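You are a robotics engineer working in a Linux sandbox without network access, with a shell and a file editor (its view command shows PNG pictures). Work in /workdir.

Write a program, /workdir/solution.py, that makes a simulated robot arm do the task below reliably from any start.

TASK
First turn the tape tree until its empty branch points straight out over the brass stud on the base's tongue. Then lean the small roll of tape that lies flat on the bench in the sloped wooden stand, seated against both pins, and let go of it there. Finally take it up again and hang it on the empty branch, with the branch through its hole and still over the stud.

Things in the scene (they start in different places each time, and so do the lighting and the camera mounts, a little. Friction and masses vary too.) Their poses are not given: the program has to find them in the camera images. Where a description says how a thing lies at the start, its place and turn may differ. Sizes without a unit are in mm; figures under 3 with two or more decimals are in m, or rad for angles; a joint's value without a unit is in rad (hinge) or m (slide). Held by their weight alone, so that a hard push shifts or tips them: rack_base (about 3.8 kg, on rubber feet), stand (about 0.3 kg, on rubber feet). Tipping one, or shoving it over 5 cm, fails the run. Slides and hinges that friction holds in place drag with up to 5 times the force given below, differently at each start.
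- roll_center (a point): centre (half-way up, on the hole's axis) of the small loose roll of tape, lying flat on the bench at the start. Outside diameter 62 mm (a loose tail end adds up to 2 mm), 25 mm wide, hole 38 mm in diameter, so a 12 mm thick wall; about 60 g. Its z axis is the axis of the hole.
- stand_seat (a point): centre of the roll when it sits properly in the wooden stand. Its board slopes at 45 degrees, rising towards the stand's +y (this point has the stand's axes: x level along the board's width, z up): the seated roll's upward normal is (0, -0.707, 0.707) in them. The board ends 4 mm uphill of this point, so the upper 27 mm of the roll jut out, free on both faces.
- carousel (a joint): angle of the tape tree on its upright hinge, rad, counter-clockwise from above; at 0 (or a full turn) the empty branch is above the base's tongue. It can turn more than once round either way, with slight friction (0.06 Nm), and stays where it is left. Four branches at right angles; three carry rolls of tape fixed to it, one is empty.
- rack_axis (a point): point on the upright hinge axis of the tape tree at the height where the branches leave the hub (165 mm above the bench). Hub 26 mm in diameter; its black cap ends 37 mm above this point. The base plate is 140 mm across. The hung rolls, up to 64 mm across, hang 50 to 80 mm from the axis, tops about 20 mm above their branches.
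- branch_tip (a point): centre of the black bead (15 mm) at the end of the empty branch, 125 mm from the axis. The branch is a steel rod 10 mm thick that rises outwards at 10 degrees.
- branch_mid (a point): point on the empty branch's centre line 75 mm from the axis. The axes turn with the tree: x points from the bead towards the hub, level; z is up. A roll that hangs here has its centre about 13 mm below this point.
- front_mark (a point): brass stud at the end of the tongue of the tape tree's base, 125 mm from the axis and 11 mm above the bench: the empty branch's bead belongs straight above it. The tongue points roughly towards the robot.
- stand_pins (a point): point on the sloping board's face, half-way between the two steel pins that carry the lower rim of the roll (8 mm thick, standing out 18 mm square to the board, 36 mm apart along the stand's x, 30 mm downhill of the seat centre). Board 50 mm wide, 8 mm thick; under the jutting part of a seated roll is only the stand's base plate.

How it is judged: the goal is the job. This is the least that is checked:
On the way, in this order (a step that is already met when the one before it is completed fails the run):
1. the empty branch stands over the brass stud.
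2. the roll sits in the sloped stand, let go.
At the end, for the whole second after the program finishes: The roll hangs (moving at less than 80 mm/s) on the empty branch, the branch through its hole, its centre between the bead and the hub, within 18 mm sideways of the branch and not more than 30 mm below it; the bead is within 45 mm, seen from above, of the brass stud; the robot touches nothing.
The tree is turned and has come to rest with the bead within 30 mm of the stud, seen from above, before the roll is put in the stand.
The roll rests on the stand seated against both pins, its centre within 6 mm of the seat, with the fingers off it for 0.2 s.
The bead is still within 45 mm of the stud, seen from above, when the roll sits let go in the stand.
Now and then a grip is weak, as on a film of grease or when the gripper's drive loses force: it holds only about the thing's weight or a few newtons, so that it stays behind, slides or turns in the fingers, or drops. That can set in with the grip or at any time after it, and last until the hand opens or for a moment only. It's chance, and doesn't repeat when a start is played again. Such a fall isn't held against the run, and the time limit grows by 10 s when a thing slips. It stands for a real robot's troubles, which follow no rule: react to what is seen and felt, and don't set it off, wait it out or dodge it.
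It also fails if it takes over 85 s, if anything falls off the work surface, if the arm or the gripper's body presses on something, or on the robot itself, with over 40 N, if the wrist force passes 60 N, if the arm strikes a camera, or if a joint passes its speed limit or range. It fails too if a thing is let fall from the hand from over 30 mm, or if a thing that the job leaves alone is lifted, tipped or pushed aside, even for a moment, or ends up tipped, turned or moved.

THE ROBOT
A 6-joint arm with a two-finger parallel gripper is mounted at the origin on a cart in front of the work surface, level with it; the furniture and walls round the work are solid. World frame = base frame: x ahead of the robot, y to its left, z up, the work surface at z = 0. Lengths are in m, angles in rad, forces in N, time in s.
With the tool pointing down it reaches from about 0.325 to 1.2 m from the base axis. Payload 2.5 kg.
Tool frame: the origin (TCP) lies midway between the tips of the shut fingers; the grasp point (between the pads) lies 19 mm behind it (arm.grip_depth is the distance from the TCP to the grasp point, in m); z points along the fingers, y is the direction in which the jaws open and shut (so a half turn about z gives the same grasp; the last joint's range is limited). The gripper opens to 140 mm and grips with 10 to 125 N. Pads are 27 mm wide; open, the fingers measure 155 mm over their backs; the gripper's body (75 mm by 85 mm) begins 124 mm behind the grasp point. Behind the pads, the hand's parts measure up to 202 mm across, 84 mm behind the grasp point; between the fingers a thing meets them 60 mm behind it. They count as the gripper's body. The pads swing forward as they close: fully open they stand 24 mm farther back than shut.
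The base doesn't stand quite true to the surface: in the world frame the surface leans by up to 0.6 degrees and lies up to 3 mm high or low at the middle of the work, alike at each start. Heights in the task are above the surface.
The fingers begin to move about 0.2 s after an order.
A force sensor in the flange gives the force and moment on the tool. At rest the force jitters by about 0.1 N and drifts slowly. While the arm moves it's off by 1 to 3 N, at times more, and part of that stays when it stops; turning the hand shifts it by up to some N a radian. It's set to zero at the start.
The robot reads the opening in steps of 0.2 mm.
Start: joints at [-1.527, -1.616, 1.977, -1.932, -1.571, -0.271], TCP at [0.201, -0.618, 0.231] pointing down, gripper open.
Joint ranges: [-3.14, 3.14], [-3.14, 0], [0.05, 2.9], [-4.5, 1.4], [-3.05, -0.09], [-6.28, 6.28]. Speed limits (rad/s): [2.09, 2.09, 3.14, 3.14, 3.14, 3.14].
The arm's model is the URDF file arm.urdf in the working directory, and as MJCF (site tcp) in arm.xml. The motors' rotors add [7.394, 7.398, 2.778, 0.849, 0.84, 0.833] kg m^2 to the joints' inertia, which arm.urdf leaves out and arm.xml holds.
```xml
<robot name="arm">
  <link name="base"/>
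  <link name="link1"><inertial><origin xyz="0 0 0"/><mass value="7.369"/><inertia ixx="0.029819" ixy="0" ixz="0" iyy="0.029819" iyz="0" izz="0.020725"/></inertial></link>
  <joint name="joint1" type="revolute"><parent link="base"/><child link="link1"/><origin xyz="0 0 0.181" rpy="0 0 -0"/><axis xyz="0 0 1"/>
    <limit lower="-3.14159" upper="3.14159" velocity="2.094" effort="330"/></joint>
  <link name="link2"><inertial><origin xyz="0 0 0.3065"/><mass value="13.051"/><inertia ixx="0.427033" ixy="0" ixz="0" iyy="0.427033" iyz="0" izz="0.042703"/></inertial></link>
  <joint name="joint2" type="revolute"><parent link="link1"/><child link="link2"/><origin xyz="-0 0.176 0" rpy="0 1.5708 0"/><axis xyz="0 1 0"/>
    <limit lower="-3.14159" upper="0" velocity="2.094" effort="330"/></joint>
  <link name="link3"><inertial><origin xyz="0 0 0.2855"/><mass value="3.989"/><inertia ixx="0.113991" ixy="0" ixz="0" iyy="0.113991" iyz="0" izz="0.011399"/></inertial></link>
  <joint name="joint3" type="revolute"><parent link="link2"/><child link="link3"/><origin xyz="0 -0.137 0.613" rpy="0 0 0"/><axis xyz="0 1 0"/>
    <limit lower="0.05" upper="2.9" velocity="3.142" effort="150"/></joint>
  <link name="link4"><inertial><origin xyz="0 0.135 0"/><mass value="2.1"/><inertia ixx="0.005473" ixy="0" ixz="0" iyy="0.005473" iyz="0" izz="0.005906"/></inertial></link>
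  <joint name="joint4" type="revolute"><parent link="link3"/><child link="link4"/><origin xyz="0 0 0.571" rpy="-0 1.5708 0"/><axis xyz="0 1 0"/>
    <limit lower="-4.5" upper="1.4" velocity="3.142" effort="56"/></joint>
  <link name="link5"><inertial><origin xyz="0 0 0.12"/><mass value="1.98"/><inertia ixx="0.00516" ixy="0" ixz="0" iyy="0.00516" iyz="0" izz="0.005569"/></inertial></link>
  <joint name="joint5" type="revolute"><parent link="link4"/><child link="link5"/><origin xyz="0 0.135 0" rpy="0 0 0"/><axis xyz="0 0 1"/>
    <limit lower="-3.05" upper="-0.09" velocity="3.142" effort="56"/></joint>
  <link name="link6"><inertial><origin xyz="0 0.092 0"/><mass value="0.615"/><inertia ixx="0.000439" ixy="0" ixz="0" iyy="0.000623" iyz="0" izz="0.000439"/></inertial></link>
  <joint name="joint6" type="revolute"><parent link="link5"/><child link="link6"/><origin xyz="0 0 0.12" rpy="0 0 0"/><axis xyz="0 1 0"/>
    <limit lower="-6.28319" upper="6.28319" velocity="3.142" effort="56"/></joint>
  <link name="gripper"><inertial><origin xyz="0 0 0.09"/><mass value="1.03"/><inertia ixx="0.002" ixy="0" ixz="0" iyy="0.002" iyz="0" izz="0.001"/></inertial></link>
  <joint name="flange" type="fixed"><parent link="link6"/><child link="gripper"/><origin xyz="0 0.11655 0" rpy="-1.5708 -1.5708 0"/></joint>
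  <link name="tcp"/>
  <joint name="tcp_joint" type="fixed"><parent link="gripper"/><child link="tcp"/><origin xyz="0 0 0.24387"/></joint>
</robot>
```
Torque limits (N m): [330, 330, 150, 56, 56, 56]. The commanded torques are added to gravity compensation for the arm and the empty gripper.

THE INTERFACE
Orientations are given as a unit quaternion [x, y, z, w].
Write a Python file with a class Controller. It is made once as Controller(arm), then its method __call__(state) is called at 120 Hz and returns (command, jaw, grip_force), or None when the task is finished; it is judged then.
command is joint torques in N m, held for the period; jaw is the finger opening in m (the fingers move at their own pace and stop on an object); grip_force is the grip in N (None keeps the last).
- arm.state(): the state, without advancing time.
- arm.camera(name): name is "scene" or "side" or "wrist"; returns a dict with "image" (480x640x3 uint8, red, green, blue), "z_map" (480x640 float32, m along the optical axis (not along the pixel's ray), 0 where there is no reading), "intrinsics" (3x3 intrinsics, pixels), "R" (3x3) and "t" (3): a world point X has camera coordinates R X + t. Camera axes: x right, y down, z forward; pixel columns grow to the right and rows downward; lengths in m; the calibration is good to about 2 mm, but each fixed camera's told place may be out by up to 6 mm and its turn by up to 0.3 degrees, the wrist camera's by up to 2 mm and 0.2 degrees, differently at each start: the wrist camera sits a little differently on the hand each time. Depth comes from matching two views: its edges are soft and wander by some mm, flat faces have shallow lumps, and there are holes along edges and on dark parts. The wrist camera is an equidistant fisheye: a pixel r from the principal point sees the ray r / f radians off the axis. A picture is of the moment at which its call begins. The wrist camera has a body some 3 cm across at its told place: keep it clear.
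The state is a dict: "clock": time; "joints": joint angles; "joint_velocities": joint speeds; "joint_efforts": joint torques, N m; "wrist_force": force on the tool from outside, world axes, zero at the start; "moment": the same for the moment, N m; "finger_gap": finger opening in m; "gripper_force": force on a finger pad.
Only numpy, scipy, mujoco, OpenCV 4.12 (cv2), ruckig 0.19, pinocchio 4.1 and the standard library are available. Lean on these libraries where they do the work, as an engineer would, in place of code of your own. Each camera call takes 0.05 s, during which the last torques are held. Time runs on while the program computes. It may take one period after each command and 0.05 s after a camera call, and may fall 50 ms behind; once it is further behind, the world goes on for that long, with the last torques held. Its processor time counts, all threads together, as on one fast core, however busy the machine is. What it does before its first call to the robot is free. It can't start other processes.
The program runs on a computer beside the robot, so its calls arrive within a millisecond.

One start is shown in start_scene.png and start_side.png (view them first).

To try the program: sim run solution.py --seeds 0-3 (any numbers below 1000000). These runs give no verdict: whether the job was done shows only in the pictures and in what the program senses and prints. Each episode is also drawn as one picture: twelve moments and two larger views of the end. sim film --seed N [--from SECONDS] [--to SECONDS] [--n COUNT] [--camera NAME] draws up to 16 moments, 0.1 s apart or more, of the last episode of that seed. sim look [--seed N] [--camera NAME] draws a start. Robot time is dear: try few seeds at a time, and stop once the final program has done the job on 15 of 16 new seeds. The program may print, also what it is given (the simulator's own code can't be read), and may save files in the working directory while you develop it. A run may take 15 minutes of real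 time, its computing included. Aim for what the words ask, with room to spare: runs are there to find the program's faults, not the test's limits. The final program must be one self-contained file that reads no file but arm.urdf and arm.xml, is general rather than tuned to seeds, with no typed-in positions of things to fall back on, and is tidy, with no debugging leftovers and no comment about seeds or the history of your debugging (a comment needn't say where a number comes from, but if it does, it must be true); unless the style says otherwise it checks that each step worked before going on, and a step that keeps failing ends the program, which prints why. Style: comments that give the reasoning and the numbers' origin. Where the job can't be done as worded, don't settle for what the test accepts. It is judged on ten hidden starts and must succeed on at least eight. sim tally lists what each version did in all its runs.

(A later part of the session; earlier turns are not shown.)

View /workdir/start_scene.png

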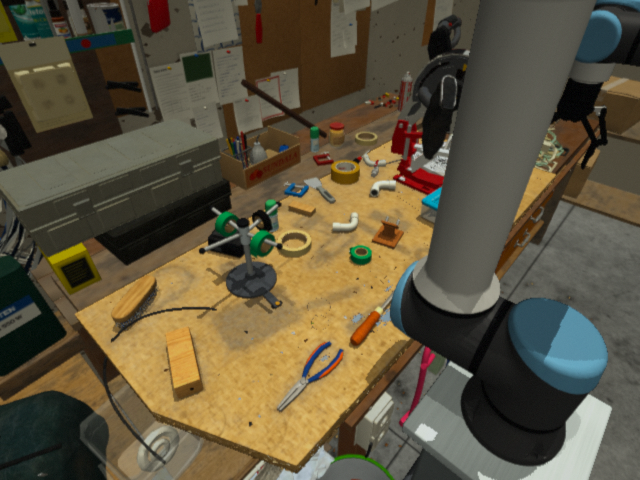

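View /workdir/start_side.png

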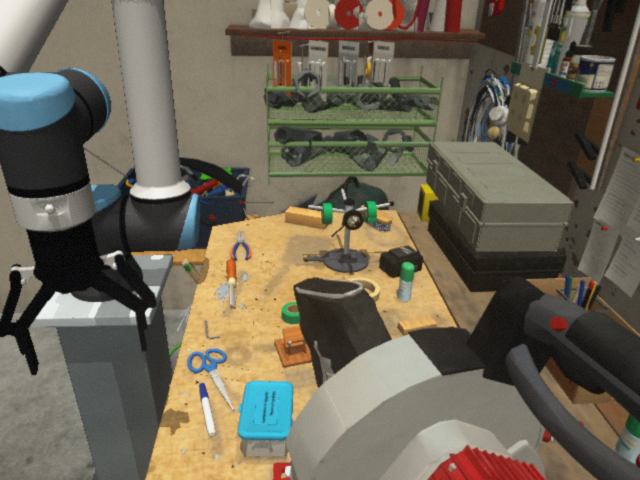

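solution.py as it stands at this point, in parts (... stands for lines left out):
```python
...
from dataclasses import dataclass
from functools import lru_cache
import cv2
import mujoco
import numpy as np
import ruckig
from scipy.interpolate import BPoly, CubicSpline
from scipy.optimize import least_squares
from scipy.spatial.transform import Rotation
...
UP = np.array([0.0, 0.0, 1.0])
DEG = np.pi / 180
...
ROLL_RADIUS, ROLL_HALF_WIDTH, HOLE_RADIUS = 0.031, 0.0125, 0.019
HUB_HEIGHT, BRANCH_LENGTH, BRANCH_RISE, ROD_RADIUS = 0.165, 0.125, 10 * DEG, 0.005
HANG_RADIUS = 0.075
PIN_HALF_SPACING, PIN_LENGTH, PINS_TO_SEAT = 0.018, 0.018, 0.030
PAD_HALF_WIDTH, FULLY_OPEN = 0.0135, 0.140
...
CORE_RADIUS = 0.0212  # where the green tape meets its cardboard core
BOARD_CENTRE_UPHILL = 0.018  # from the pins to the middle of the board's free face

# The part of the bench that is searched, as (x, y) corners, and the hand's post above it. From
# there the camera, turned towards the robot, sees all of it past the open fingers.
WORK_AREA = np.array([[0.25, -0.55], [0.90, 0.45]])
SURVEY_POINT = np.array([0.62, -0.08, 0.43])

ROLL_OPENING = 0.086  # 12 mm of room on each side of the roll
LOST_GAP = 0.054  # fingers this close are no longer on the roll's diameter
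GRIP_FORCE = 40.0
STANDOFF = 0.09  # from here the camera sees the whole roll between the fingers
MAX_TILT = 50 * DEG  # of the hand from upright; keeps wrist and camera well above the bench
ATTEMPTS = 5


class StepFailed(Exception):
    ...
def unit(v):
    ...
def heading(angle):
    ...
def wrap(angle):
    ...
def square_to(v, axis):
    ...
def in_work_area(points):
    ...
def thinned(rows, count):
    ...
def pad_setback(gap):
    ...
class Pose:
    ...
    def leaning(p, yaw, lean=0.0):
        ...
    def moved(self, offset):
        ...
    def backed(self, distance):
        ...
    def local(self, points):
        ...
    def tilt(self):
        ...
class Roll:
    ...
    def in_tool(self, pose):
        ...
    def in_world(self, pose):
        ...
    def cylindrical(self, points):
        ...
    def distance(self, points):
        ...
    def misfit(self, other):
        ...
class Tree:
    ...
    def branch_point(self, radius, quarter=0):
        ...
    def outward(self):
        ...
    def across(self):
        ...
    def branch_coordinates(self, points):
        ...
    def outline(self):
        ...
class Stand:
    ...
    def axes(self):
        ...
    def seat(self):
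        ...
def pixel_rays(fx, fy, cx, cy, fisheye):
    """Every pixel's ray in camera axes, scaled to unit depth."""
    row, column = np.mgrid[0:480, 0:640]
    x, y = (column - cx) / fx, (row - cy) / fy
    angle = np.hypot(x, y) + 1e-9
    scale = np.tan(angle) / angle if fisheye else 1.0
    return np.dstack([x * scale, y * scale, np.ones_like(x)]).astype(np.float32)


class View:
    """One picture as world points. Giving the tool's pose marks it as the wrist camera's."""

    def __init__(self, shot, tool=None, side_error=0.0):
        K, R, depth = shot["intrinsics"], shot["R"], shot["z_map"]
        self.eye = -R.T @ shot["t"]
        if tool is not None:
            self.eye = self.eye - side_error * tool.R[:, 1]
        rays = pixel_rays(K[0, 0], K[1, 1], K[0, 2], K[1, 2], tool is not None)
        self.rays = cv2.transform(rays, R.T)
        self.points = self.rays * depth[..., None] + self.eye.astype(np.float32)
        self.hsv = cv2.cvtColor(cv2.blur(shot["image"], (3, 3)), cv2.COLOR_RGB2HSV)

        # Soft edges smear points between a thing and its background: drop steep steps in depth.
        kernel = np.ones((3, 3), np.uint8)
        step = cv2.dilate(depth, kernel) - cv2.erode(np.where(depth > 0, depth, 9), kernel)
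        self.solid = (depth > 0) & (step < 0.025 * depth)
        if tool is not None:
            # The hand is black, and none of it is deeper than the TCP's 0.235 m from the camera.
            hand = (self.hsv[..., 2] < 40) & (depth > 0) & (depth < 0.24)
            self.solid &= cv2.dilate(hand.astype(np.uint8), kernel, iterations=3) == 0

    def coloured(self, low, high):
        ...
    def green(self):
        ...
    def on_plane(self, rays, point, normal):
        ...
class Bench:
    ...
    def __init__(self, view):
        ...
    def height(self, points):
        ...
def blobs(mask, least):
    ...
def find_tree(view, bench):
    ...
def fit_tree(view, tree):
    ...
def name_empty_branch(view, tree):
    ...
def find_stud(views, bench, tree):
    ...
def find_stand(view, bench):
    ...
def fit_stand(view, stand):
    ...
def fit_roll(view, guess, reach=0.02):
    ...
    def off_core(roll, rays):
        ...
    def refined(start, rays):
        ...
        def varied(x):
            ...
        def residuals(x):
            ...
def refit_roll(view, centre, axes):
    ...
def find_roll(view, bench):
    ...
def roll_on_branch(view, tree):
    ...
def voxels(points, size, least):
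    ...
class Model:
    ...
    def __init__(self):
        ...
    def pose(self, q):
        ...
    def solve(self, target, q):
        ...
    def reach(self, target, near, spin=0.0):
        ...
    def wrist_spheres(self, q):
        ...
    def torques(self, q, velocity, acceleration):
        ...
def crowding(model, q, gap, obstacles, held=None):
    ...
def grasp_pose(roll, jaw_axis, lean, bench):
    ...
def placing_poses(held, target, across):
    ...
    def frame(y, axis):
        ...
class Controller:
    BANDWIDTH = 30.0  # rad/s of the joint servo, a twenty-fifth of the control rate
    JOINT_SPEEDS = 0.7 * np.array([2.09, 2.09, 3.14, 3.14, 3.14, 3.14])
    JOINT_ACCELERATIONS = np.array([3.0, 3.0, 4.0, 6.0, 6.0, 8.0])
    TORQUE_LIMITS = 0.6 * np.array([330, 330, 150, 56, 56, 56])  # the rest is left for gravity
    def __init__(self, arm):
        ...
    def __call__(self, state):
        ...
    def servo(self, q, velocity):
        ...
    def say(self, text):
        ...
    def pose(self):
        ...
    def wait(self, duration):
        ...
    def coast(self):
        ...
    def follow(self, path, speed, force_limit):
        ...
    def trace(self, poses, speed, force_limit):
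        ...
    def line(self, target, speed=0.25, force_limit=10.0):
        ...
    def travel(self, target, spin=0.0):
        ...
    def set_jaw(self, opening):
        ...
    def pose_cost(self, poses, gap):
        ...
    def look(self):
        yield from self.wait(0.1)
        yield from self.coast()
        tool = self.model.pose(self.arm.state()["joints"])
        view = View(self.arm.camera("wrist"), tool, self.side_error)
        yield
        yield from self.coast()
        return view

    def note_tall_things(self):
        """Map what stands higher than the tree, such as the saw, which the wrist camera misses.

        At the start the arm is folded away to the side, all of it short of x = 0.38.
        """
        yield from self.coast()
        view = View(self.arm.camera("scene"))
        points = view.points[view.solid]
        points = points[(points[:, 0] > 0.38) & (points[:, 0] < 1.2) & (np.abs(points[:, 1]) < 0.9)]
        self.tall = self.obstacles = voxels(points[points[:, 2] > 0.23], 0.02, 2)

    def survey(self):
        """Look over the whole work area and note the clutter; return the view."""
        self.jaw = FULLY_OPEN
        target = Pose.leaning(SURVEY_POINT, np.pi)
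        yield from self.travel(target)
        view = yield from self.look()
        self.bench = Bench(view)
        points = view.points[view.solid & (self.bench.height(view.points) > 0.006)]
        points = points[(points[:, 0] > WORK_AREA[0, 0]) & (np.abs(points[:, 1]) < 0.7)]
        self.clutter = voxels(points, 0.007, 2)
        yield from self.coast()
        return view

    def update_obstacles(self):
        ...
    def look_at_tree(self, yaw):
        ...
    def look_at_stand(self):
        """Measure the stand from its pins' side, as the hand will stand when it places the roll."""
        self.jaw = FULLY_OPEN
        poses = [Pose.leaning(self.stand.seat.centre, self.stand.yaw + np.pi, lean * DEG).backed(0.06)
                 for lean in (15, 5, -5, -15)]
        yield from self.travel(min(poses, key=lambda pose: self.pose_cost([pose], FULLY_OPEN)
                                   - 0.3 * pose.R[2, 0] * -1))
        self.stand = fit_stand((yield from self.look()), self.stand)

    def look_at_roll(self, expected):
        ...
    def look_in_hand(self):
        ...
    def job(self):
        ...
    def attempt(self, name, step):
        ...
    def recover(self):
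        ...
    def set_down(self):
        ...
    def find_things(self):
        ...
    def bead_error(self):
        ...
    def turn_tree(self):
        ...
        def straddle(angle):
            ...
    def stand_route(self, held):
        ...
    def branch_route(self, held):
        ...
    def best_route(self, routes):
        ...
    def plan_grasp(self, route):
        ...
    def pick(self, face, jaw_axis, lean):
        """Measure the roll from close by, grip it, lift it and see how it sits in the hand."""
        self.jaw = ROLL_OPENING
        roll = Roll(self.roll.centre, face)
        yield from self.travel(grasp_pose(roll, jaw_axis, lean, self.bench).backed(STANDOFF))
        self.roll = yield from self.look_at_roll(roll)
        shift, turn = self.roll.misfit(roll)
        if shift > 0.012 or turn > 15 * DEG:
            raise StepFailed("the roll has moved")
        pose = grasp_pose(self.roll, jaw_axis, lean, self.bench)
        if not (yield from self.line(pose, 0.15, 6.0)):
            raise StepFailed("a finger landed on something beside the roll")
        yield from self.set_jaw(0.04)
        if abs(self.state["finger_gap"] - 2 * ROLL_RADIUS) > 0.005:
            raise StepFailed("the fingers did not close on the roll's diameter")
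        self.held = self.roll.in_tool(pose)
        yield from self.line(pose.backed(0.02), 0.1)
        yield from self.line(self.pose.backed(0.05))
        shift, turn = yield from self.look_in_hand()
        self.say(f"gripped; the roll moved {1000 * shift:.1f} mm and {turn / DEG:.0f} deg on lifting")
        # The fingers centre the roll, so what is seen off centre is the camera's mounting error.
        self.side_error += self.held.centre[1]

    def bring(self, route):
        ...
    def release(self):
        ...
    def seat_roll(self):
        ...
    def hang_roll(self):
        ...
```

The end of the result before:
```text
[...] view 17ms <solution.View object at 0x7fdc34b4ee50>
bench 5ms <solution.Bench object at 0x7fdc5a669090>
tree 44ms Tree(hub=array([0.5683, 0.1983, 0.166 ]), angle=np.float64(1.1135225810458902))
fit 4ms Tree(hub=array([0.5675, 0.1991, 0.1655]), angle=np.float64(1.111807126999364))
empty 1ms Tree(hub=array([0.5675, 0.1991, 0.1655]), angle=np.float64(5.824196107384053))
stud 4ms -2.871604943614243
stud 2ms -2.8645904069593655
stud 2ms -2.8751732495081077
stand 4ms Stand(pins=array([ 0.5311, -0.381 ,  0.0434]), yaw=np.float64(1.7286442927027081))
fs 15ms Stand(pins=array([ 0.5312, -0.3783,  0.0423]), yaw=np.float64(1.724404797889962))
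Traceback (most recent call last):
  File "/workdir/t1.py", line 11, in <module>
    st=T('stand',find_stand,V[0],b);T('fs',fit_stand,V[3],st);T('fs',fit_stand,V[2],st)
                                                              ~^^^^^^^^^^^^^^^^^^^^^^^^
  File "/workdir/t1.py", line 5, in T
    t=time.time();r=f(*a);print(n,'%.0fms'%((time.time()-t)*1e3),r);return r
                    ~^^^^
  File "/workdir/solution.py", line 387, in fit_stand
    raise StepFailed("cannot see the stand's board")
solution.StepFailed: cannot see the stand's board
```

```bash
cd /workdir; python3 - <<'E'
s=open('solution.py').read()
def rep(a,b):
    global s
    assert s.count(a)==1,a
    s=s.replace(a,b)
rep("tool=None, side_error=0.0):","wrist):")
rep('''"""One picture as world points. Giving the tool's pose marks it as the wrist camera's."""''','''"""One picture as rays, world points and colours."""''')
rep('''        if tool is not None:
            self.eye = self.eye - side_error * tool.R[:, 1]
''','')
rep("K[1, 2], tool is not None)","K[1, 2], fisheye=wrist)")
rep("        if tool is not None:\n","        if wrist:\n")
rep('''        tool = self.model.pose(self.arm.state()["joints"])
        view = View(self.arm.camera("wrist"), tool, self.side_error)
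''','''        view = View(self.arm.camera("wrist"), wrist=True)
''')
rep('camera("scene"))','camera("scene"), wrist=False)')
rep('''        pose = grasp_pose(self.roll, jaw_axis, lean, self.bench)
''','''        pose = grasp_pose(self.roll, jaw_axis, lean, self.bench)
        pose = pose.moved(-self.side_error * pose.R[:, 1])
''')
rep("self.side_error += self.held","self.side_error = self.held")
rep("- 0.3 * pose.R[2, 0] * -1))","+ 0.3 * pose.R[2, 0]))")
open('solution.py','w').write(s)
E
cat > devtail.py <<'E'

import pickle,zlib,time
_C=Controller
class _A:
    def __init__(s,arm):s.a=arm;s.pics=[]
    def state(s):return s.a.state()
    def camera(s,n):
        st=s.a.state();c=s.a.camera(n);s.pics.append(dict(c,name=n,st=st));return c
class Controller(_C):
    def __init__(s,arm):
        s.log=[];super().__init__(_A(arm))
    def __call__(s,st):
        try:r=super().__call__(st)
        except Exception:
            import traceback;traceback.print_exc();r=None
        s.log.append(np.r_[st['clock'],st['joints'],s.q,st['wrist_force'],st['finger_gap'],st['gripper_force'],s.jaw,s.held is not None])
        if r is None or st['clock']>84:
            f='/workdir/d/r_%08x.pkl'%zlib.crc32(s.arm.pics[0]['t'].tobytes());print(f)
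            L=np.array(s.log);d=np.diff(L[:,0]);print('gaps',[(round(float(L[i,0]),1),round(float(d[i]),2)) for i in np.nonzero((d>.07)|((d>.01)&(d<.045)))[0]],'maxerr',abs(L[:,1:7]-L[:,7:13]).max(0).round(4))
            pickle.dump((s.arm.pics,L),open(f,'wb'));return None
        return r
    def pick(s,f,j,l):
        p=grasp_pose(Roll(s.roll.centre,f),j,l,s.bench);s.say('pick lean %.0f tilt %.0f back %s roll %s %s'%(l/DEG,p.tilt/DEG,(-p.R[:,2]).round(2),s.roll.centre.round(4),f.round(2)))
        yield from super().pick(f,j,l);s.say('held %s %s gap %.4f F %.1f'%(s.held.centre.round(4),s.held.axis.round(2),s.state['finger_gap'],s.state['gripper_force']))
    def release(s):
        s.say('release F %s'%s.force.round(1));yield from super().release()
    def look_at_roll(s,e):
        r=yield from super().look_at_roll(e)
        if s.held is None and r.misfit(s.stand.seat)[0]<.03: s.say('  in stand axes %s %s'%((1e3*(r.centre-s.stand.seat.centre)@s.stand.axes).round(1),(r.axis@s.stand.axes).round(2)))
        return r
E
cat > go <<'E'
#!/bin/bash
cd /workdir; cat solution.py devtail.py > dev.py; sim run dev.py --seeds $1 | tee log0
awk '/^seed [0-9]+:/{s=$2;sub(":","",s)} /d\/r_.*pkl/{system("mv "$1" d/run"s".pkl")}' log0
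E
chmod +x go; ./go 0-1
```

```text
seed 0: ran (14.13 s, 0.33 s of it while the program computed)
  peaks (forces smoothed over 0.04 s; joint_speed as a share of its limit): {'wrist_N': 2.57, 'joint_speed': 0.7}
  printed:
      2.5 s  finding the things: no clear way for the hand
      5.1 s  finding the things: no clear way for the hand
      7.7 s  finding the things: no clear way for the hand
     10.3 s  finding the things: no clear way for the hand
     12.8 s  finding the things: no clear way for the hand
     12.8 s  giving up: finding the things failed 5 times, the last because no clear way for the hand
    /workdir/d/r_d9770df4.pkl
    gaps [(2.4, 0.08), (5.0, 0.08), (7.6, 0.08)] maxerr [0.001  0.0003 0.0016 0.0018 0.0003 0.0035]
seed 1: ran (14.09 s, 0.36 s of it while the program computed)
  peaks (forces smoothed over 0.04 s; joint_speed as a share of its limit): {'wrist_N': 2.56, 'joint_speed': 0.7}
  printed:
      2.5 s  finding the things: no clear way for the hand
      5.1 s  finding the things: no clear way for the hand
      7.6 s  finding the things: no clear way for the hand
     10.2 s  finding the things: no clear way for the hand
     12.8 s  finding the things: no clear way for the hand
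     12.8 s  giving up: finding the things failed 5 times, the last because no clear way for the hand
    /workdir/d/r_f5f2d5ce.pkl
    gaps [(2.4, 0.09), (4.9, 0.08), (7.5, 0.08), (10.1, 0.08)] maxerr [0.0015 0.0002 0.0019 0.0018 0.0003 0.0043]
seed 0 drawn, picture: /workdir/pics/film_19_0.png
seed 1 drawn, picture: /workdir/pics/film_19_1.png
2 run
```

```bash
cd /workdir; python3 - <<'E'
s=open('solution.py').read()
def rep(a,b):
    global s
    assert s.count(a)==1,a
    s=s.replace(a,b)
rep('''        points = view.points[view.solid & (self.bench.height(view.points) > 0.006)]
''','''        height = self.bench.height(view.points)
        points = view.points[view.solid & (height > 0.006) & (height < TALL)]
''')
rep("points[:, 2] > 0.23]","points[:, 2] > TALL - 0.01]")
rep("\nROLL_OPENING =","TALL = 0.24  # above the tree; what is higher is mapped by the scene camera instead\n\nROLL_OPENING =")
open('solution.py','w').write(s)
E
cat > t2.py <<'E'
from solution import *
import pickle,sys,ut
pics,L=pickle.load(open(f'd/run{sys.argv[1]}.pkl','rb'))
class A:
    i=0
    def state(s):return pics[1]['st']
    def camera(s,n):s.i+=1;return pics[s.i-1]
c=Controller(A());c.wait=lambda d:iter(());c.travel=lambda *a:iter(())
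list(c.note_tall_things());g=c.survey()
try:
    while 1:next(g)
except StopIteration as e:v=e.value
c.tree=find_tree(v,c.bench);c.roll=find_roll(v,c.bench);c.update_obstacles();print(len(c.tall),len(c.obstacles))
o=c.obstacles;im,hm=ut.top(o,np.zeros((len(o),3),np.uint8),.2,1.1,-.9,.7,.001,(-.02,.5),5);cv2.imwrite('m.png',hm)
E
python3 t2.py 0
```

View /workdir/m.png

```text
692 6251
```

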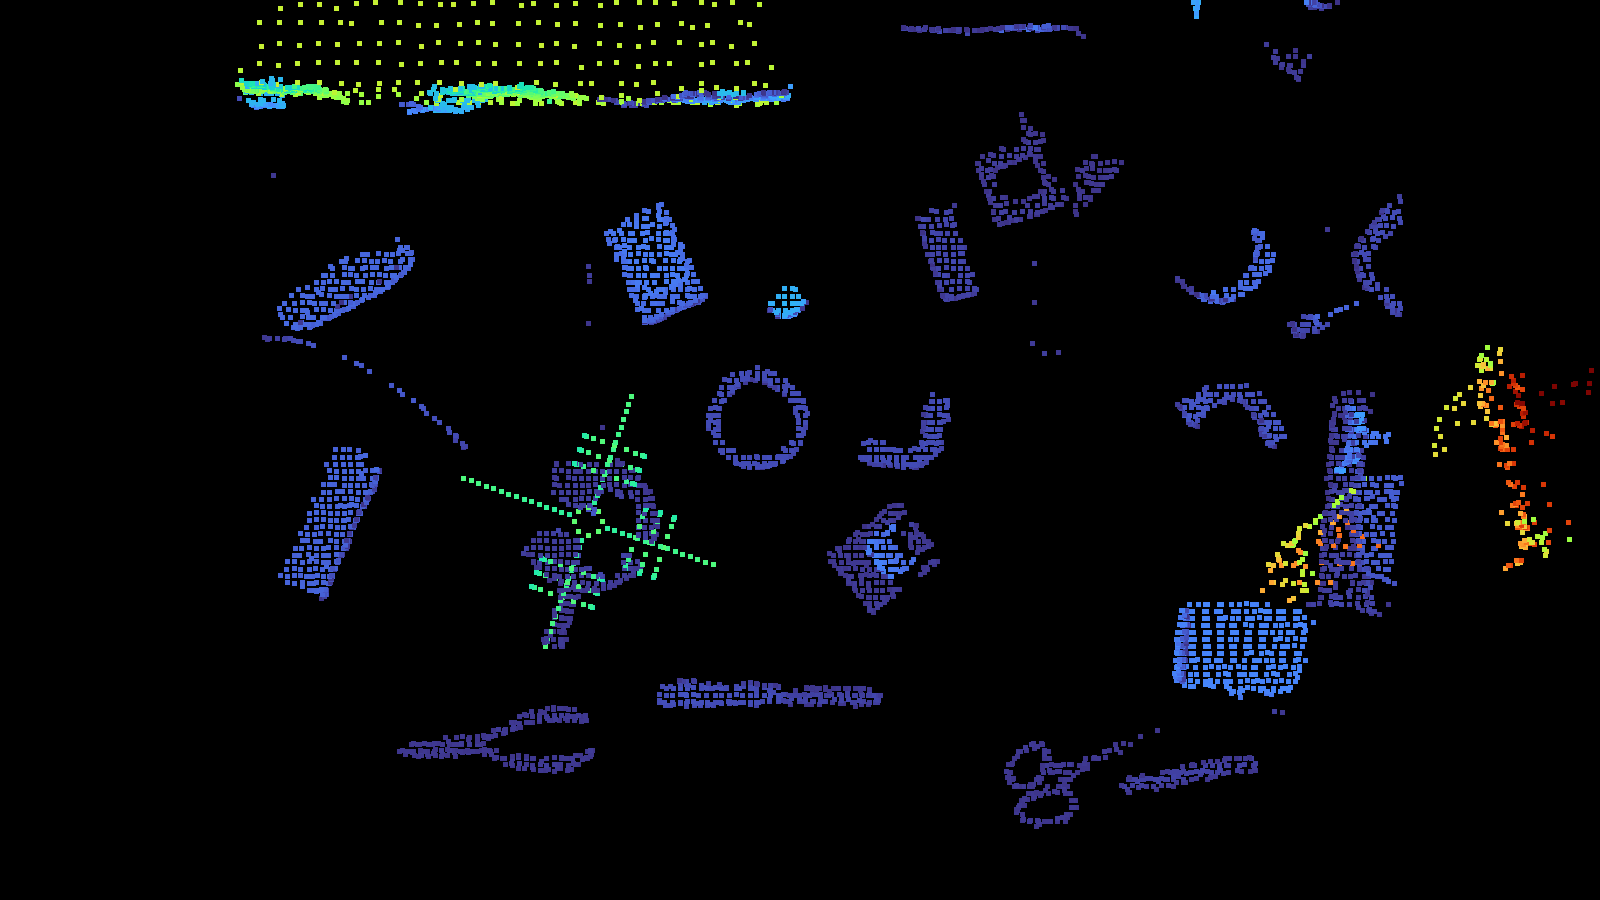

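```bash
cd /workdir; python3 - <<'E'
s=open('solution.py').read()
a=s.index('        yield from self.coast()\n        view = View(self.arm.camera("scene")');b=s.index('    def survey')
s=s[:a]+'''        for name in ("scene", "side"):
            yield from self.coast()
            view = View(self.arm.camera(name), wrist=False)
            points = view.points[view.solid & (view.points[..., 2] > TALL - 0.01)]
            points = points[(np.abs(points[:, 0] - 0.79) < 0.41) & (np.abs(points[:, 1]) < 0.9)]
            self.tall = self.obstacles = np.vstack([self.tall, voxels(points, 0.02, 4)])

'''+s[b:]
s=s.replace("mapped by the scene camera instead","mapped by the fixed cameras instead")
open('solution.py','w').write(s)
E
python3 - <<'E'
import sys;sys.path.insert(0,'/workdir')
from solution import *
import pickle
for s in range(12):
    d=pickle.load(open(f'/workdir/d/start{s}.pkl','rb'))
    for n in d:
        v=View(d[n],False);p=v.points[v.solid&(v.points[...,2]>.23)];p=p[(abs(p[:,0]-.79)<.41)&(abs(p[:,1])<.9)];p=voxels(p,.02,4)
        q=p[(p[:,0]<.93)&(p[:,1]>-.7)]
        print(s,n,len(p),len(q),q.min(0).round(2),q.max(0).round(2))
E
./go 0-1
```

```text
0 scene 601 58 [ 0.51 -0.67  0.23] [ 0.62 -0.56  0.39]
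0 side 1655 849 [ 0.38 -0.69  0.24] [0.93 0.9  0.7 ]
1 scene 601 61 [ 0.51 -0.69  0.24] [ 0.61 -0.56  0.39]
1 side 1524 785 [ 0.38 -0.7   0.24] [0.93 0.9  0.66]
2 scene 609 59 [ 0.51 -0.67  0.24] [ 0.61 -0.55  0.39]
2 side 1643 865 [ 0.38 -0.69  0.24] [0.93 0.9  0.72]
3 scene 607 63 [ 0.51 -0.69  0.23] [ 0.61 -0.56  0.4 ]
3 side 1621 828 [ 0.38 -0.69  0.24] [0.93 0.9  0.69]
4 scene 639 62 [ 0.51 -0.67  0.24] [ 0.61 -0.55  0.4 ]
4 side 1699 881 [ 0.39 -0.69  0.23] [0.93 0.9  0.7 ]
5 scene 634 65 [ 0.51 -0.66  0.24] [ 0.64 -0.56  0.4 ]
5 side 1685 862 [ 0.38 -0.7   0.24] [0.93 0.9  0.71]
6 scene 587 65 [ 0.52 -0.68  0.24] [ 0.61 -0.56  0.4 ]
6 side 1637 845 [ 0.38 -0.69  0.23] [0.93 0.9  0.7 ]
7 scene 637 61 [ 0.51 -0.66  0.23] [ 0.59 -0.56  0.39]
7 side 1673 842 [ 0.38 -0.69  0.23] [0.93 0.9  0.72]
8 scene 612 61 [ 0.51 -0.67  0.24] [ 0.62 -0.56  0.4 ]
8 side 1597 835 [ 0.38 -0.7   0.24] [0.93 0.9  0.67]
9 scene 659 60 [ 0.51 -0.67  0.24] [ 0.62 -0.56  0.39]
9 side 1672 853 [ 0.38 -0.69  0.23] [0.93 0.9  0.72]
10 scene 562 59 [ 0.52 -0.66  0.23] [ 0.62 -0.56  0.39]
10 side 1680 860 [ 0.38 -0.69  0.23] [0.93 0.9  0.71]
11 scene 632 63 [ 0.51 -0.67  0.24] [ 0.61 -0.56  0.39]
11 side 1707 870 [ 0.38 -0.7   0.24] [0.93 0.9  0.73]
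seed 0: ran (34.85 s, 0.08 s of it while the program computed)
  peaks (forces smoothed over 0.04 s; joint_speed as a share of its limit): {'wrist_N': 5.96, 'joint_speed': 0.7}
  printed:
      3.7 s  finding the things: done
      9.7 s  bead 0.6 mm from the stud
      9.7 s  turning the tree: done
     12.3 s  pick lean 30 tilt 30 back [-0.48  0.14  0.87] roll [ 0.5405 -0.0618  0.0106] [0. 0. 1.]
     17.8 s  gripped; the roll moved 1.6 mm and 0 deg on lifting
     17.8 s  held [-0.0053 -0.0016 -0.0074] [ 0.5   0.   -0.87] gap 0.0593 F 40.2
     21.3 s  stopped 5.0 mm above the seat
     21.3 s  release F [-1.8 -0.1  1.6]
     22.6 s    in stand axes [0.7 0.6 0.5] [-0.01  0.12  0.99]
     22.6 s  roll 1.0 mm and 7 deg from the seat
     22.6 s  seating the roll: done
     22.7 s  pick lean 60 tilt 22 back [-0.23  0.3   0.93] roll [ 0.5454 -0.1821  0.0713] [ 0.37 -0.49  0.79]
     23.9 s    in stand axes [ 0.1  0.9 -0.7] [-0.    0.07  1.  ]
     26.4 s  gripped; the roll moved 1.8 mm and 2 deg on lifting
     26.4 s  held [ 0.0003  0.0002 -0.0157] [ 0.85  0.   -0.52] gap 0.0599 F 40.2
     31.3 s  lowered 13.4 mm
     31.3 s  release F [ 3.2 -8.2  3.1]
     33.5 s  bead 0.3 mm from the stud
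     33.5 s  hanging the roll: done
    /workdir/d/r_d9770df4.pkl
    gaps [(2.4, 0.09)] maxerr [0.0017 0.0005 0.0005 0.001  0.0011 0.0042]
seed 1: ran (34.7 s, 0.07 s of it while the program computed)
  peaks (forces smoothed over 0.04 s; joint_speed as a share of its limit): {'wrist_N': 5.93, 'joint_speed': 0.7}
  printed:
      3.8 s  finding the things: done
     12.1 s  bead 3.1 mm from the stud
     12.1 s  turning the tree: done
     14.1 s  pick lean 30 tilt 29 back [-0.29  0.39  0.87] roll [ 0.553  -0.1004  0.0117] [ 0.   -0.02  1.  ]
     18.1 s  gripped; the roll moved 3.0 mm and 0 deg on lifting
     18.1 s  held [-0.0048 -0.0029 -0.006 ] [ 0.5  -0.   -0.86] gap 0.0593 F 40.2
     20.7 s  stopped 3.8 mm above the seat
     20.7 s  release F [-0.8 -0.8  0.9]
     22.1 s    in stand axes [0.1 0.2 0.6] [-0.01  0.13  0.99]
     22.1 s  roll 0.7 mm and 7 deg from the seat
     22.1 s  seating the roll: done
     22.2 s  pick lean 60 tilt 22 back [-0.06  0.37  0.93] roll [ 0.5296 -0.3689  0.0708] [ 0.09 -0.61  0.79]
     23.8 s    in stand axes [ 0.3  0.8 -0.4] [-0.    0.08  1.  ]
     26.2 s  gripped; the roll moved 0.9 mm and 1 deg on lifting
     26.2 s  held [ 0.0003 -0.0028 -0.0152] [ 0.85 -0.   -0.52] gap 0.0599 F 40.3
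     31.1 s  lowered 12.7 mm
     31.1 s  release F [-5.6 -0.2 -0.5]
     33.4 s  bead 3.0 mm from the stud
     33.4 s  hanging the roll: done
    /workdir/d/r_f5f2d5ce.pkl
    gaps [(2.4, 0.07)] maxerr [0.0012 0.0004 0.0004 0.0009 0.0013 0.0034]
seed 0 drawn, picture: /workdir/pics/film_21_0.png
seed 1 drawn, picture: /workdir/pics/film_21_1.png
2 run
```

View /workdir/pics/film_21_0.png

```bash
cd /workdir; cat > show.py <<'E'
import pickle,sys,cv2,numpy as np
pics,L=pickle.load(open(f'd/run{sys.argv[1]}.pkl','rb'))
o=[]
for c in pics[2:]:
    i=c['image'][...,::-1].copy()
    if len(sys.argv)>2:i=cv2.resize(i[150:390,160:480],(640,480),interpolation=cv2.INTER_CUBIC)
    cv2.putText(i,'%.1f'%c['st']['clock'],(5,25),0,.8,(0,255,255),2);o.append(cv2.resize(i,(480,360),interpolation=cv2.INTER_AREA))
while len(o)%4:o.append(o[0]*0)
cv2.imwrite('m.png',np.vstack([np.hstack(o[i:i+4]) for i in range(0,len(o),4)]))
E
cat > lg.py <<'E'
import pickle,sys,numpy as np
from solution import Model
np.set_printoptions(precision=1,suppress=True,linewidth=200)
pics,L=pickle.load(open(f'd/run{sys.argv[1]}.pkl','rb'));m=Model()
for r in L[(L[:,0]>float(sys.argv[2]))&(L[:,0]<float(sys.argv[3]))][::int(sys.argv[4])]:
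    print('%.2f'%r[0],m.pose(r[1:7]).p*1e3,(m.pose(r[1:7]).p-m.pose(r[7:13]).p)*1e3,r[13:16],'gap %.1f F %.1f'%(r[16]*1e3,r[17]))
E
python3 show.py 0 z; python3 lg.py 0 20.3 22 4; python3 lg.py 0 29 32 8
```

View /workdir/m.png

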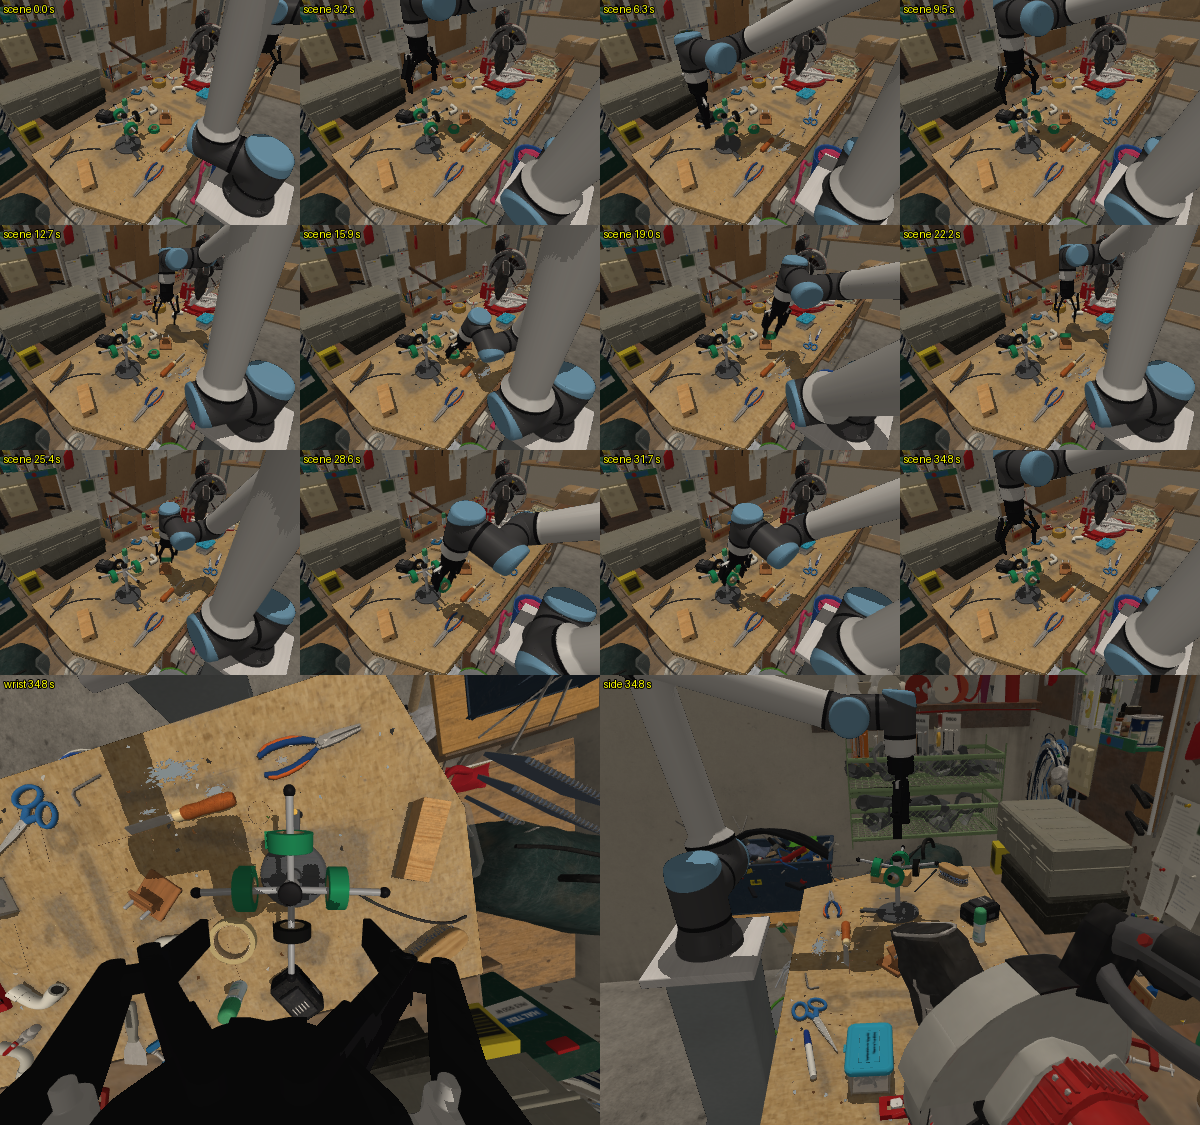

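```text
20.31 [ 545.6 -186.   102.1] [ 0. -0.  0.] [-2.3  0.7  0.7] gap 59.3 F 40.2
20.39 [ 545.6 -186.   102. ] [ 0. -0. -0.] [-2.2  0.1  1.2] gap 59.3 F 40.2
20.43 [ 545.6 -186.   102. ] [ 0. -0. -0.] [-2.2  0.   0.7] gap 59.3 F 40.2
20.46 [ 545.6 -186.   101.7] [ 0. -0.  0.] [-2.2  0.3  1.8] gap 59.3 F 40.2
20.49 [ 545.6 -186.   100.6] [ 0.1 -0.   0.1] [-2.4  0.1  2.5] gap 59.3 F 40.2
20.52 [ 545.6 -186.    98.3] [0. 0. 0.] [-2.  -0.2  2.1] gap 59.3 F 40.2
20.56 [ 545.5 -186.    95.3] [-0.   0.  -0.1] [-1.8  0.3  1.2] gap 59.3 F 40.2
20.59 [ 545.4 -186.    91.9] [-0.1  0.  -0.1] [-1.4  0.2  0.3] gap 59.3 F 40.2
20.62 [ 545.4 -186.    88.7] [-0.  0. -0.] [-1.7 -0.   0.4] gap 59.3 F 40.2
20.66 [ 545.4 -186.    85.4] [-0.  0. -0.] [-1.6  0.2  0.8] gap 59.3 F 40.2
20.69 [ 545.4 -186.    82.1] [-0.  0. -0.] [-1.5  0.1  0.9] gap 59.3 F 40.2
20.73 [ 545.4 -186.    78.7] [ 0.  0. -0.] [-2.3  0.2  0.4] gap 59.3 F 40.2
20.76 [ 545.4 -186.1   75.4] [0. 0. 0.] [-2.2  0.   0.4] gap 59.3 F 40.2
20.79 [ 545.3 -186.1   72.3] [-0.  0. -0.] [-2.  -0.2  0. ] gap 59.3 F 40.2
20.82 [ 545.3 -186.1   69.9] [-0.   0.  -0.1] [-2.2 -0.3 -0.4] gap 59.3 F 40.2
20.86 [ 545.3 -186.1   68.6] [-0.  0. -0.] [-2.1 -0.1 -0.4] gap 59.3 F 40.2
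20.89 [ 545.3 -186.1   68.2] [ 0.  -0.   0.1] [-2.2 -0.1  0.1] gap 59.3 F 40.2
20.93 [ 545.3 -186.1   68.1] [ 0.1 -0.   0.1] [-2.3  0.3  0.7] gap 59.3 F 40.2
20.96 [ 545.3 -186.1   68.1] [ 0.  -0.   0.1] [-2.   0.2  0.9] gap 59.3 F 40.2
20.99 [ 545.3 -186.1   68.1] [ 0. -0.  0.] [-2.2  0.3  0.7] gap 59.3 F 40.2
21.02 [ 545.3 -186.1   68.1] [ 0. -0.  0.] [-2.3  0.4  0.7] gap 59.3 F 40.2
21.06 [ 545.3 -186.1   68.1] [ 0. -0.  0.] [-2.4  0.1  0.8] gap 59.3 F 40.2
21.09 [ 545.3 -186.1   68.1] [ 0. -0.  0.] [-2.   0.2  0.8] gap 59.3 F 40.2
21.12 [ 545.3 -186.1   68. ] [ 0. -0.  0.] [-2.3  0.   1.5] gap 59.3 F 40.2
21.16 [ 545.3 -186.1   67.6] [-0.  0. -0.] [-2.   0.1  0.6] gap 59.3 F 40.2
21.19 [ 545.3 -186.1   67.4] [-0.  0. -0.] [-2.   0.3  1.8] gap 59.3 F 40.3
21.23 [ 545.3 -186.1   67.2] [ 0. -0.  0.] [-1.9  0.3  3.3] gap 59.3 F 40.4
21.26 [ 545.4 -186.2   67.1] [ 0.1 -0.   0. ] [-1.8 -0.3  1. ] gap 59.3 F 40.3
21.29 [ 545.4 -186.2   67.1] [ 0.1 -0.1  0.1] [-1.6 -0.   1.4] gap 59.3 F 40.3
21.32 [ 545.4 -186.2   67.1] [ 0.1 -0.1  0.1] [-1.6 -0.2  1.5] gap 59.3 F 40.3
21.36 [ 545.4 -186.2   67.1] [ 0.1 -0.1  0. ] [-1.6 -0.1  2.1] gap 59.3 F 40.3
21.39 [ 545.4 -186.2   67.1] [ 0.1 -0.1  0. ] [-1.9 -0.   2. ] gap 59.3 F 40.3
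21.43 [ 545.4 -186.2   67.1] [ 0.1 -0.1  0. ] [-1.5  0.1  1.9] gap 59.3 F 40.3
21.46 [ 545.4 -186.2   67.1] [ 0.1 -0.1  0. ] [-1.7  0.3  1.7] gap 59.3 F 40.3
21.49 [ 545.3 -186.1   67. ] [ 0.  0. -0.] [-2.3  0.8  1.7] gap 65.4 F 0.0
21.52 [ 545.3 -186.1   67. ] [-0.  0. -0.] [-2.   0.8  1.7] gap 73.4 F 0.0
21.56 [ 545.3 -186.1   67. ] [-0.   0.1 -0. ] [-2.   0.5  1.8] gap 81.7 F 0.0
21.59 [ 545.2 -186.    67. ] [-0.1  0.1 -0. ] [-1.8  0.2  1.4] gap 85.7 F 0.0
21.62 [ 545.2 -186.1   67. ] [-0.   0.1 -0. ] [-2.1  0.4  1.4] gap 86.0 F 0.0
21.66 [ 545.2 -186.1   67. ] [-0.   0.1 -0. ] [-2.1  0.8  1.3] gap 86.0 F 0.0
21.69 [ 545.3 -186.1   67. ] [-0.  0. -0.] [-2.   0.7  1.6] gap 86.0 F 0.0
21.73 [ 545.2 -186.1   67. ] [-0.  0. -0.] [-1.8  0.3  1.4] gap 86.0 F 0.0
21.76 [ 545.3 -186.1   67. ] [-0.  0. -0.] [-1.9  0.6  1.2] gap 86.0 F 0.0
21.79 [ 545.3 -186.2   67.4] [-0.1  0.  -0.1] [-2.1  1.3  0.4] gap 86.0 F 0.0
21.82 [ 545.5 -186.4   68.4] [-0.1  0.1 -0.1] [-1.8  0.8 -0.5] gap 86.0 F 0.0
21.86 [ 545.9 -186.9   70.7] [-0.   0.  -0.1] [-2.3 -0.  -1. ] gap 86.0 F 0.0
21.89 [ 546.6 -187.7   74.6] [-0.  0. -0.] [-2.4  0.3 -1.8] gap 86.0 F 0.0
21.93 [ 547.5 -188.9   80. ] [0. 0. 0.] [-2.1  1.4 -0.1] gap 86.0 F 0.0
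21.96 [ 548.7 -190.4   86.8] [ 0.  -0.   0.1] [-2.1  1.6 -0.6] gap 86.0 F 0.0
21.99 [ 549.9 -192.    94.3] [ 0.1 -0.1  0.1] [-2.1  0.4  0.5] gap 86.0 F 0.0
29.01 [432.8 153.5 178.3] [-0.  0.  0.] [ 1.3 -8.4  1.8] gap 59.9 F 40.3
29.07 [437.  152.4 177.5] [ 0. -0. -0.] [ 2.6 -9.1  1. ] gap 59.9 F 40.3
29.14 [442.  151.  176.6] [ 0. -0.  0.] [ 2.8 -9.2  1.2] gap 59.9 F 40.3
29.21 [447.  149.7 175.6] [-0.  0. -0.] [ 2.  -9.5  0.8] gap 59.9 F 40.3
29.27 [452.1 148.4 174.7] [-0.  0.  0.] [ 2.3 -8.6  1. ] gap 59.9 F 40.3
29.34 [457.2 147.  173.8] [0. 0. 0.] [ 2.3 -8.4  1.6] gap 59.9 F 40.3
29.41 [462.3 145.6 172.9] [-0. -0. -0.] [ 2.3 -9.4  1.6] gap 59.9 F 40.3
29.48 [467.3 144.3 171.9] [-0.  0. -0.] [ 2.6 -8.6  0.8] gap 59.9 F 40.3
29.54 [472.4 142.9 171. ] [0. 0. 0.] [ 1.9 -7.9  1. ] gap 59.9 F 40.3
29.61 [477.5 141.6 170.1] [-0.  0. -0.] [ 2.5 -8.2  0.4] gap 59.9 F 40.3
29.68 [482.5 140.2 169.2] [-0. -0. -0.] [ 2.2 -8.7  0.9] gap 59.9 F 40.3
29.74 [487.6 138.8 168.3] [ 0. -0.  0.] [ 2.9 -8.4  1.1] gap 59.9 F 40.3
29.81 [492.7 137.5 167.3] [-0. -0. -0.] [ 2.3 -8.1  1.1] gap 59.9 F 40.3
29.88 [497.8 136.1 166.4] [0. 0. 0.] [ 2.2 -8.   0.8] gap 59.9 F 40.3
29.94 [502.8 134.8 165.5] [-0.  0.  0.] [ 2.5 -8.7  0.7] gap 59.9 F 40.3
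30.01 [507.9 133.4 164.6] [ 0. -0.  0.] [ 2.8 -8.8  0.7] gap 59.9 F 40.3
30.07 [512.4 132.2 163.7] [ 0. -0. -0.] [ 3.6 -9.3  1. ] gap 59.9 F 40.3
30.14 [514.1 131.7 163.4] [-0.  0. -0.] [ 3.1 -8.7  1.4] gap 59.9 F 40.3
30.21 [514.2 131.7 163.4] [-0.  0. -0.] [ 2.4 -8.7  1. ] gap 59.9 F 40.3
30.27 [514.2 131.7 163.4] [ 0. -0. -0.] [ 2.6 -8.6  1.6] gap 59.9 F 40.3
30.34 [514.2 131.7 163.4] [ 0. -0. -0.] [ 2.6 -8.6  1.4] gap 59.9 F 40.3
30.41 [514.2 131.7 163. ] [0. 0. 0.] [ 2.7 -8.9  1.4] gap 59.9 F 40.3
30.48 [514.2 131.7 161.9] [ 0. -0. -0.] [ 2.6 -8.9  1.1] gap 59.9 F 40.3
30.54 [514.2 131.7 160.9] [ 0. -0. -0.] [ 2.8 -9.1  1.7] gap 59.9 F 40.3
30.61 [514.2 131.7 160. ] [ 0. -0.  0.] [ 2.9 -9.1  1.5] gap 59.9 F 40.3
30.68 [514.2 131.7 159. ] [ 0. -0.  0.] [ 2.5 -8.9  1.6] gap 59.9 F 40.3
30.74 [514.2 131.7 158. ] [ 0. -0.  0.] [ 2.1 -8.3  1.7] gap 59.9 F 40.3
30.81 [514.2 131.7 157. ] [-0. -0. -0.] [ 2.5 -8.8  2. ] gap 59.9 F 40.3
30.88 [514.2 131.7 156. ] [-0. -0. -0.] [ 2.6 -9.3  1.7] gap 59.9 F 40.3
30.94 [514.2 131.7 155. ] [-0. -0.  0.] [ 2.1 -9.4  1.8] gap 59.9 F 40.3
31.01 [514.2 131.7 154. ] [-0.  0.  0.] [ 2.9 -9.   1.4] gap 59.9 F 40.3
31.07 [514.2 131.7 153. ] [-0.  0. -0.] [ 2.3 -9.2  1.3] gap 59.9 F 40.3
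31.14 [514.2 131.7 152. ] [ 0. -0.  0.] [ 3.  -8.9  1.9] gap 59.9 F 40.3
31.21 [514.2 131.7 151. ] [0. 0. 0.] [ 2.6 -8.9  1.4] gap 59.9 F 40.3
31.27 [514.4 131.7 150.3] [0.2 0.  0.2] [ 3.7 -7.9  4.5] gap 59.9 F 40.6
31.34 [514.6 131.7 150.4] [0.3 0.  0.4] [ 3.6 -8.6  3.5] gap 59.9 F 40.4
31.41 [514.5 131.7 150.3] [0.3 0.  0.3] [ 4.  -8.2  4.1] gap 59.9 F 40.4
31.48 [514.5 131.7 150.3] [0.3 0.  0.3] [ 4.3 -8.3  4.2] gap 59.9 F 40.4
31.54 [514.2 131.7 150. ] [-0. -0. -0.] [ 2.7 -8.8  2.4] gap 67.8 F 0.0
31.61 [514.  131.7 149.8] [-0.2 -0.  -0.2] [ 2.7 -8.6  2.3] gap 83.9 F 0.0
31.68 [514.  131.6 149.8] [-0.2 -0.1 -0.2] [ 2.7 -8.9  2. ] gap 86.0 F 0.0
31.74 [514.1 131.7 149.9] [-0.1 -0.  -0.1] [ 2.8 -8.9  2.1] gap 86.0 F 0.0
31.81 [514.1 131.7 149.9] [-0.1 -0.  -0.1] [ 2.9 -8.8  2. ] gap 86.0 F 0.0
31.88 [513.5 131.9 151.6] [-0.1 -0.  -0.1] [ 3.4 -8.8  0.1] gap 86.0 F 0.0
31.94 [511.2 132.5 158. ] [-0. -0. -0.] [ 3.6 -9.3 -1. ] gap 86.0 F 0.0
```

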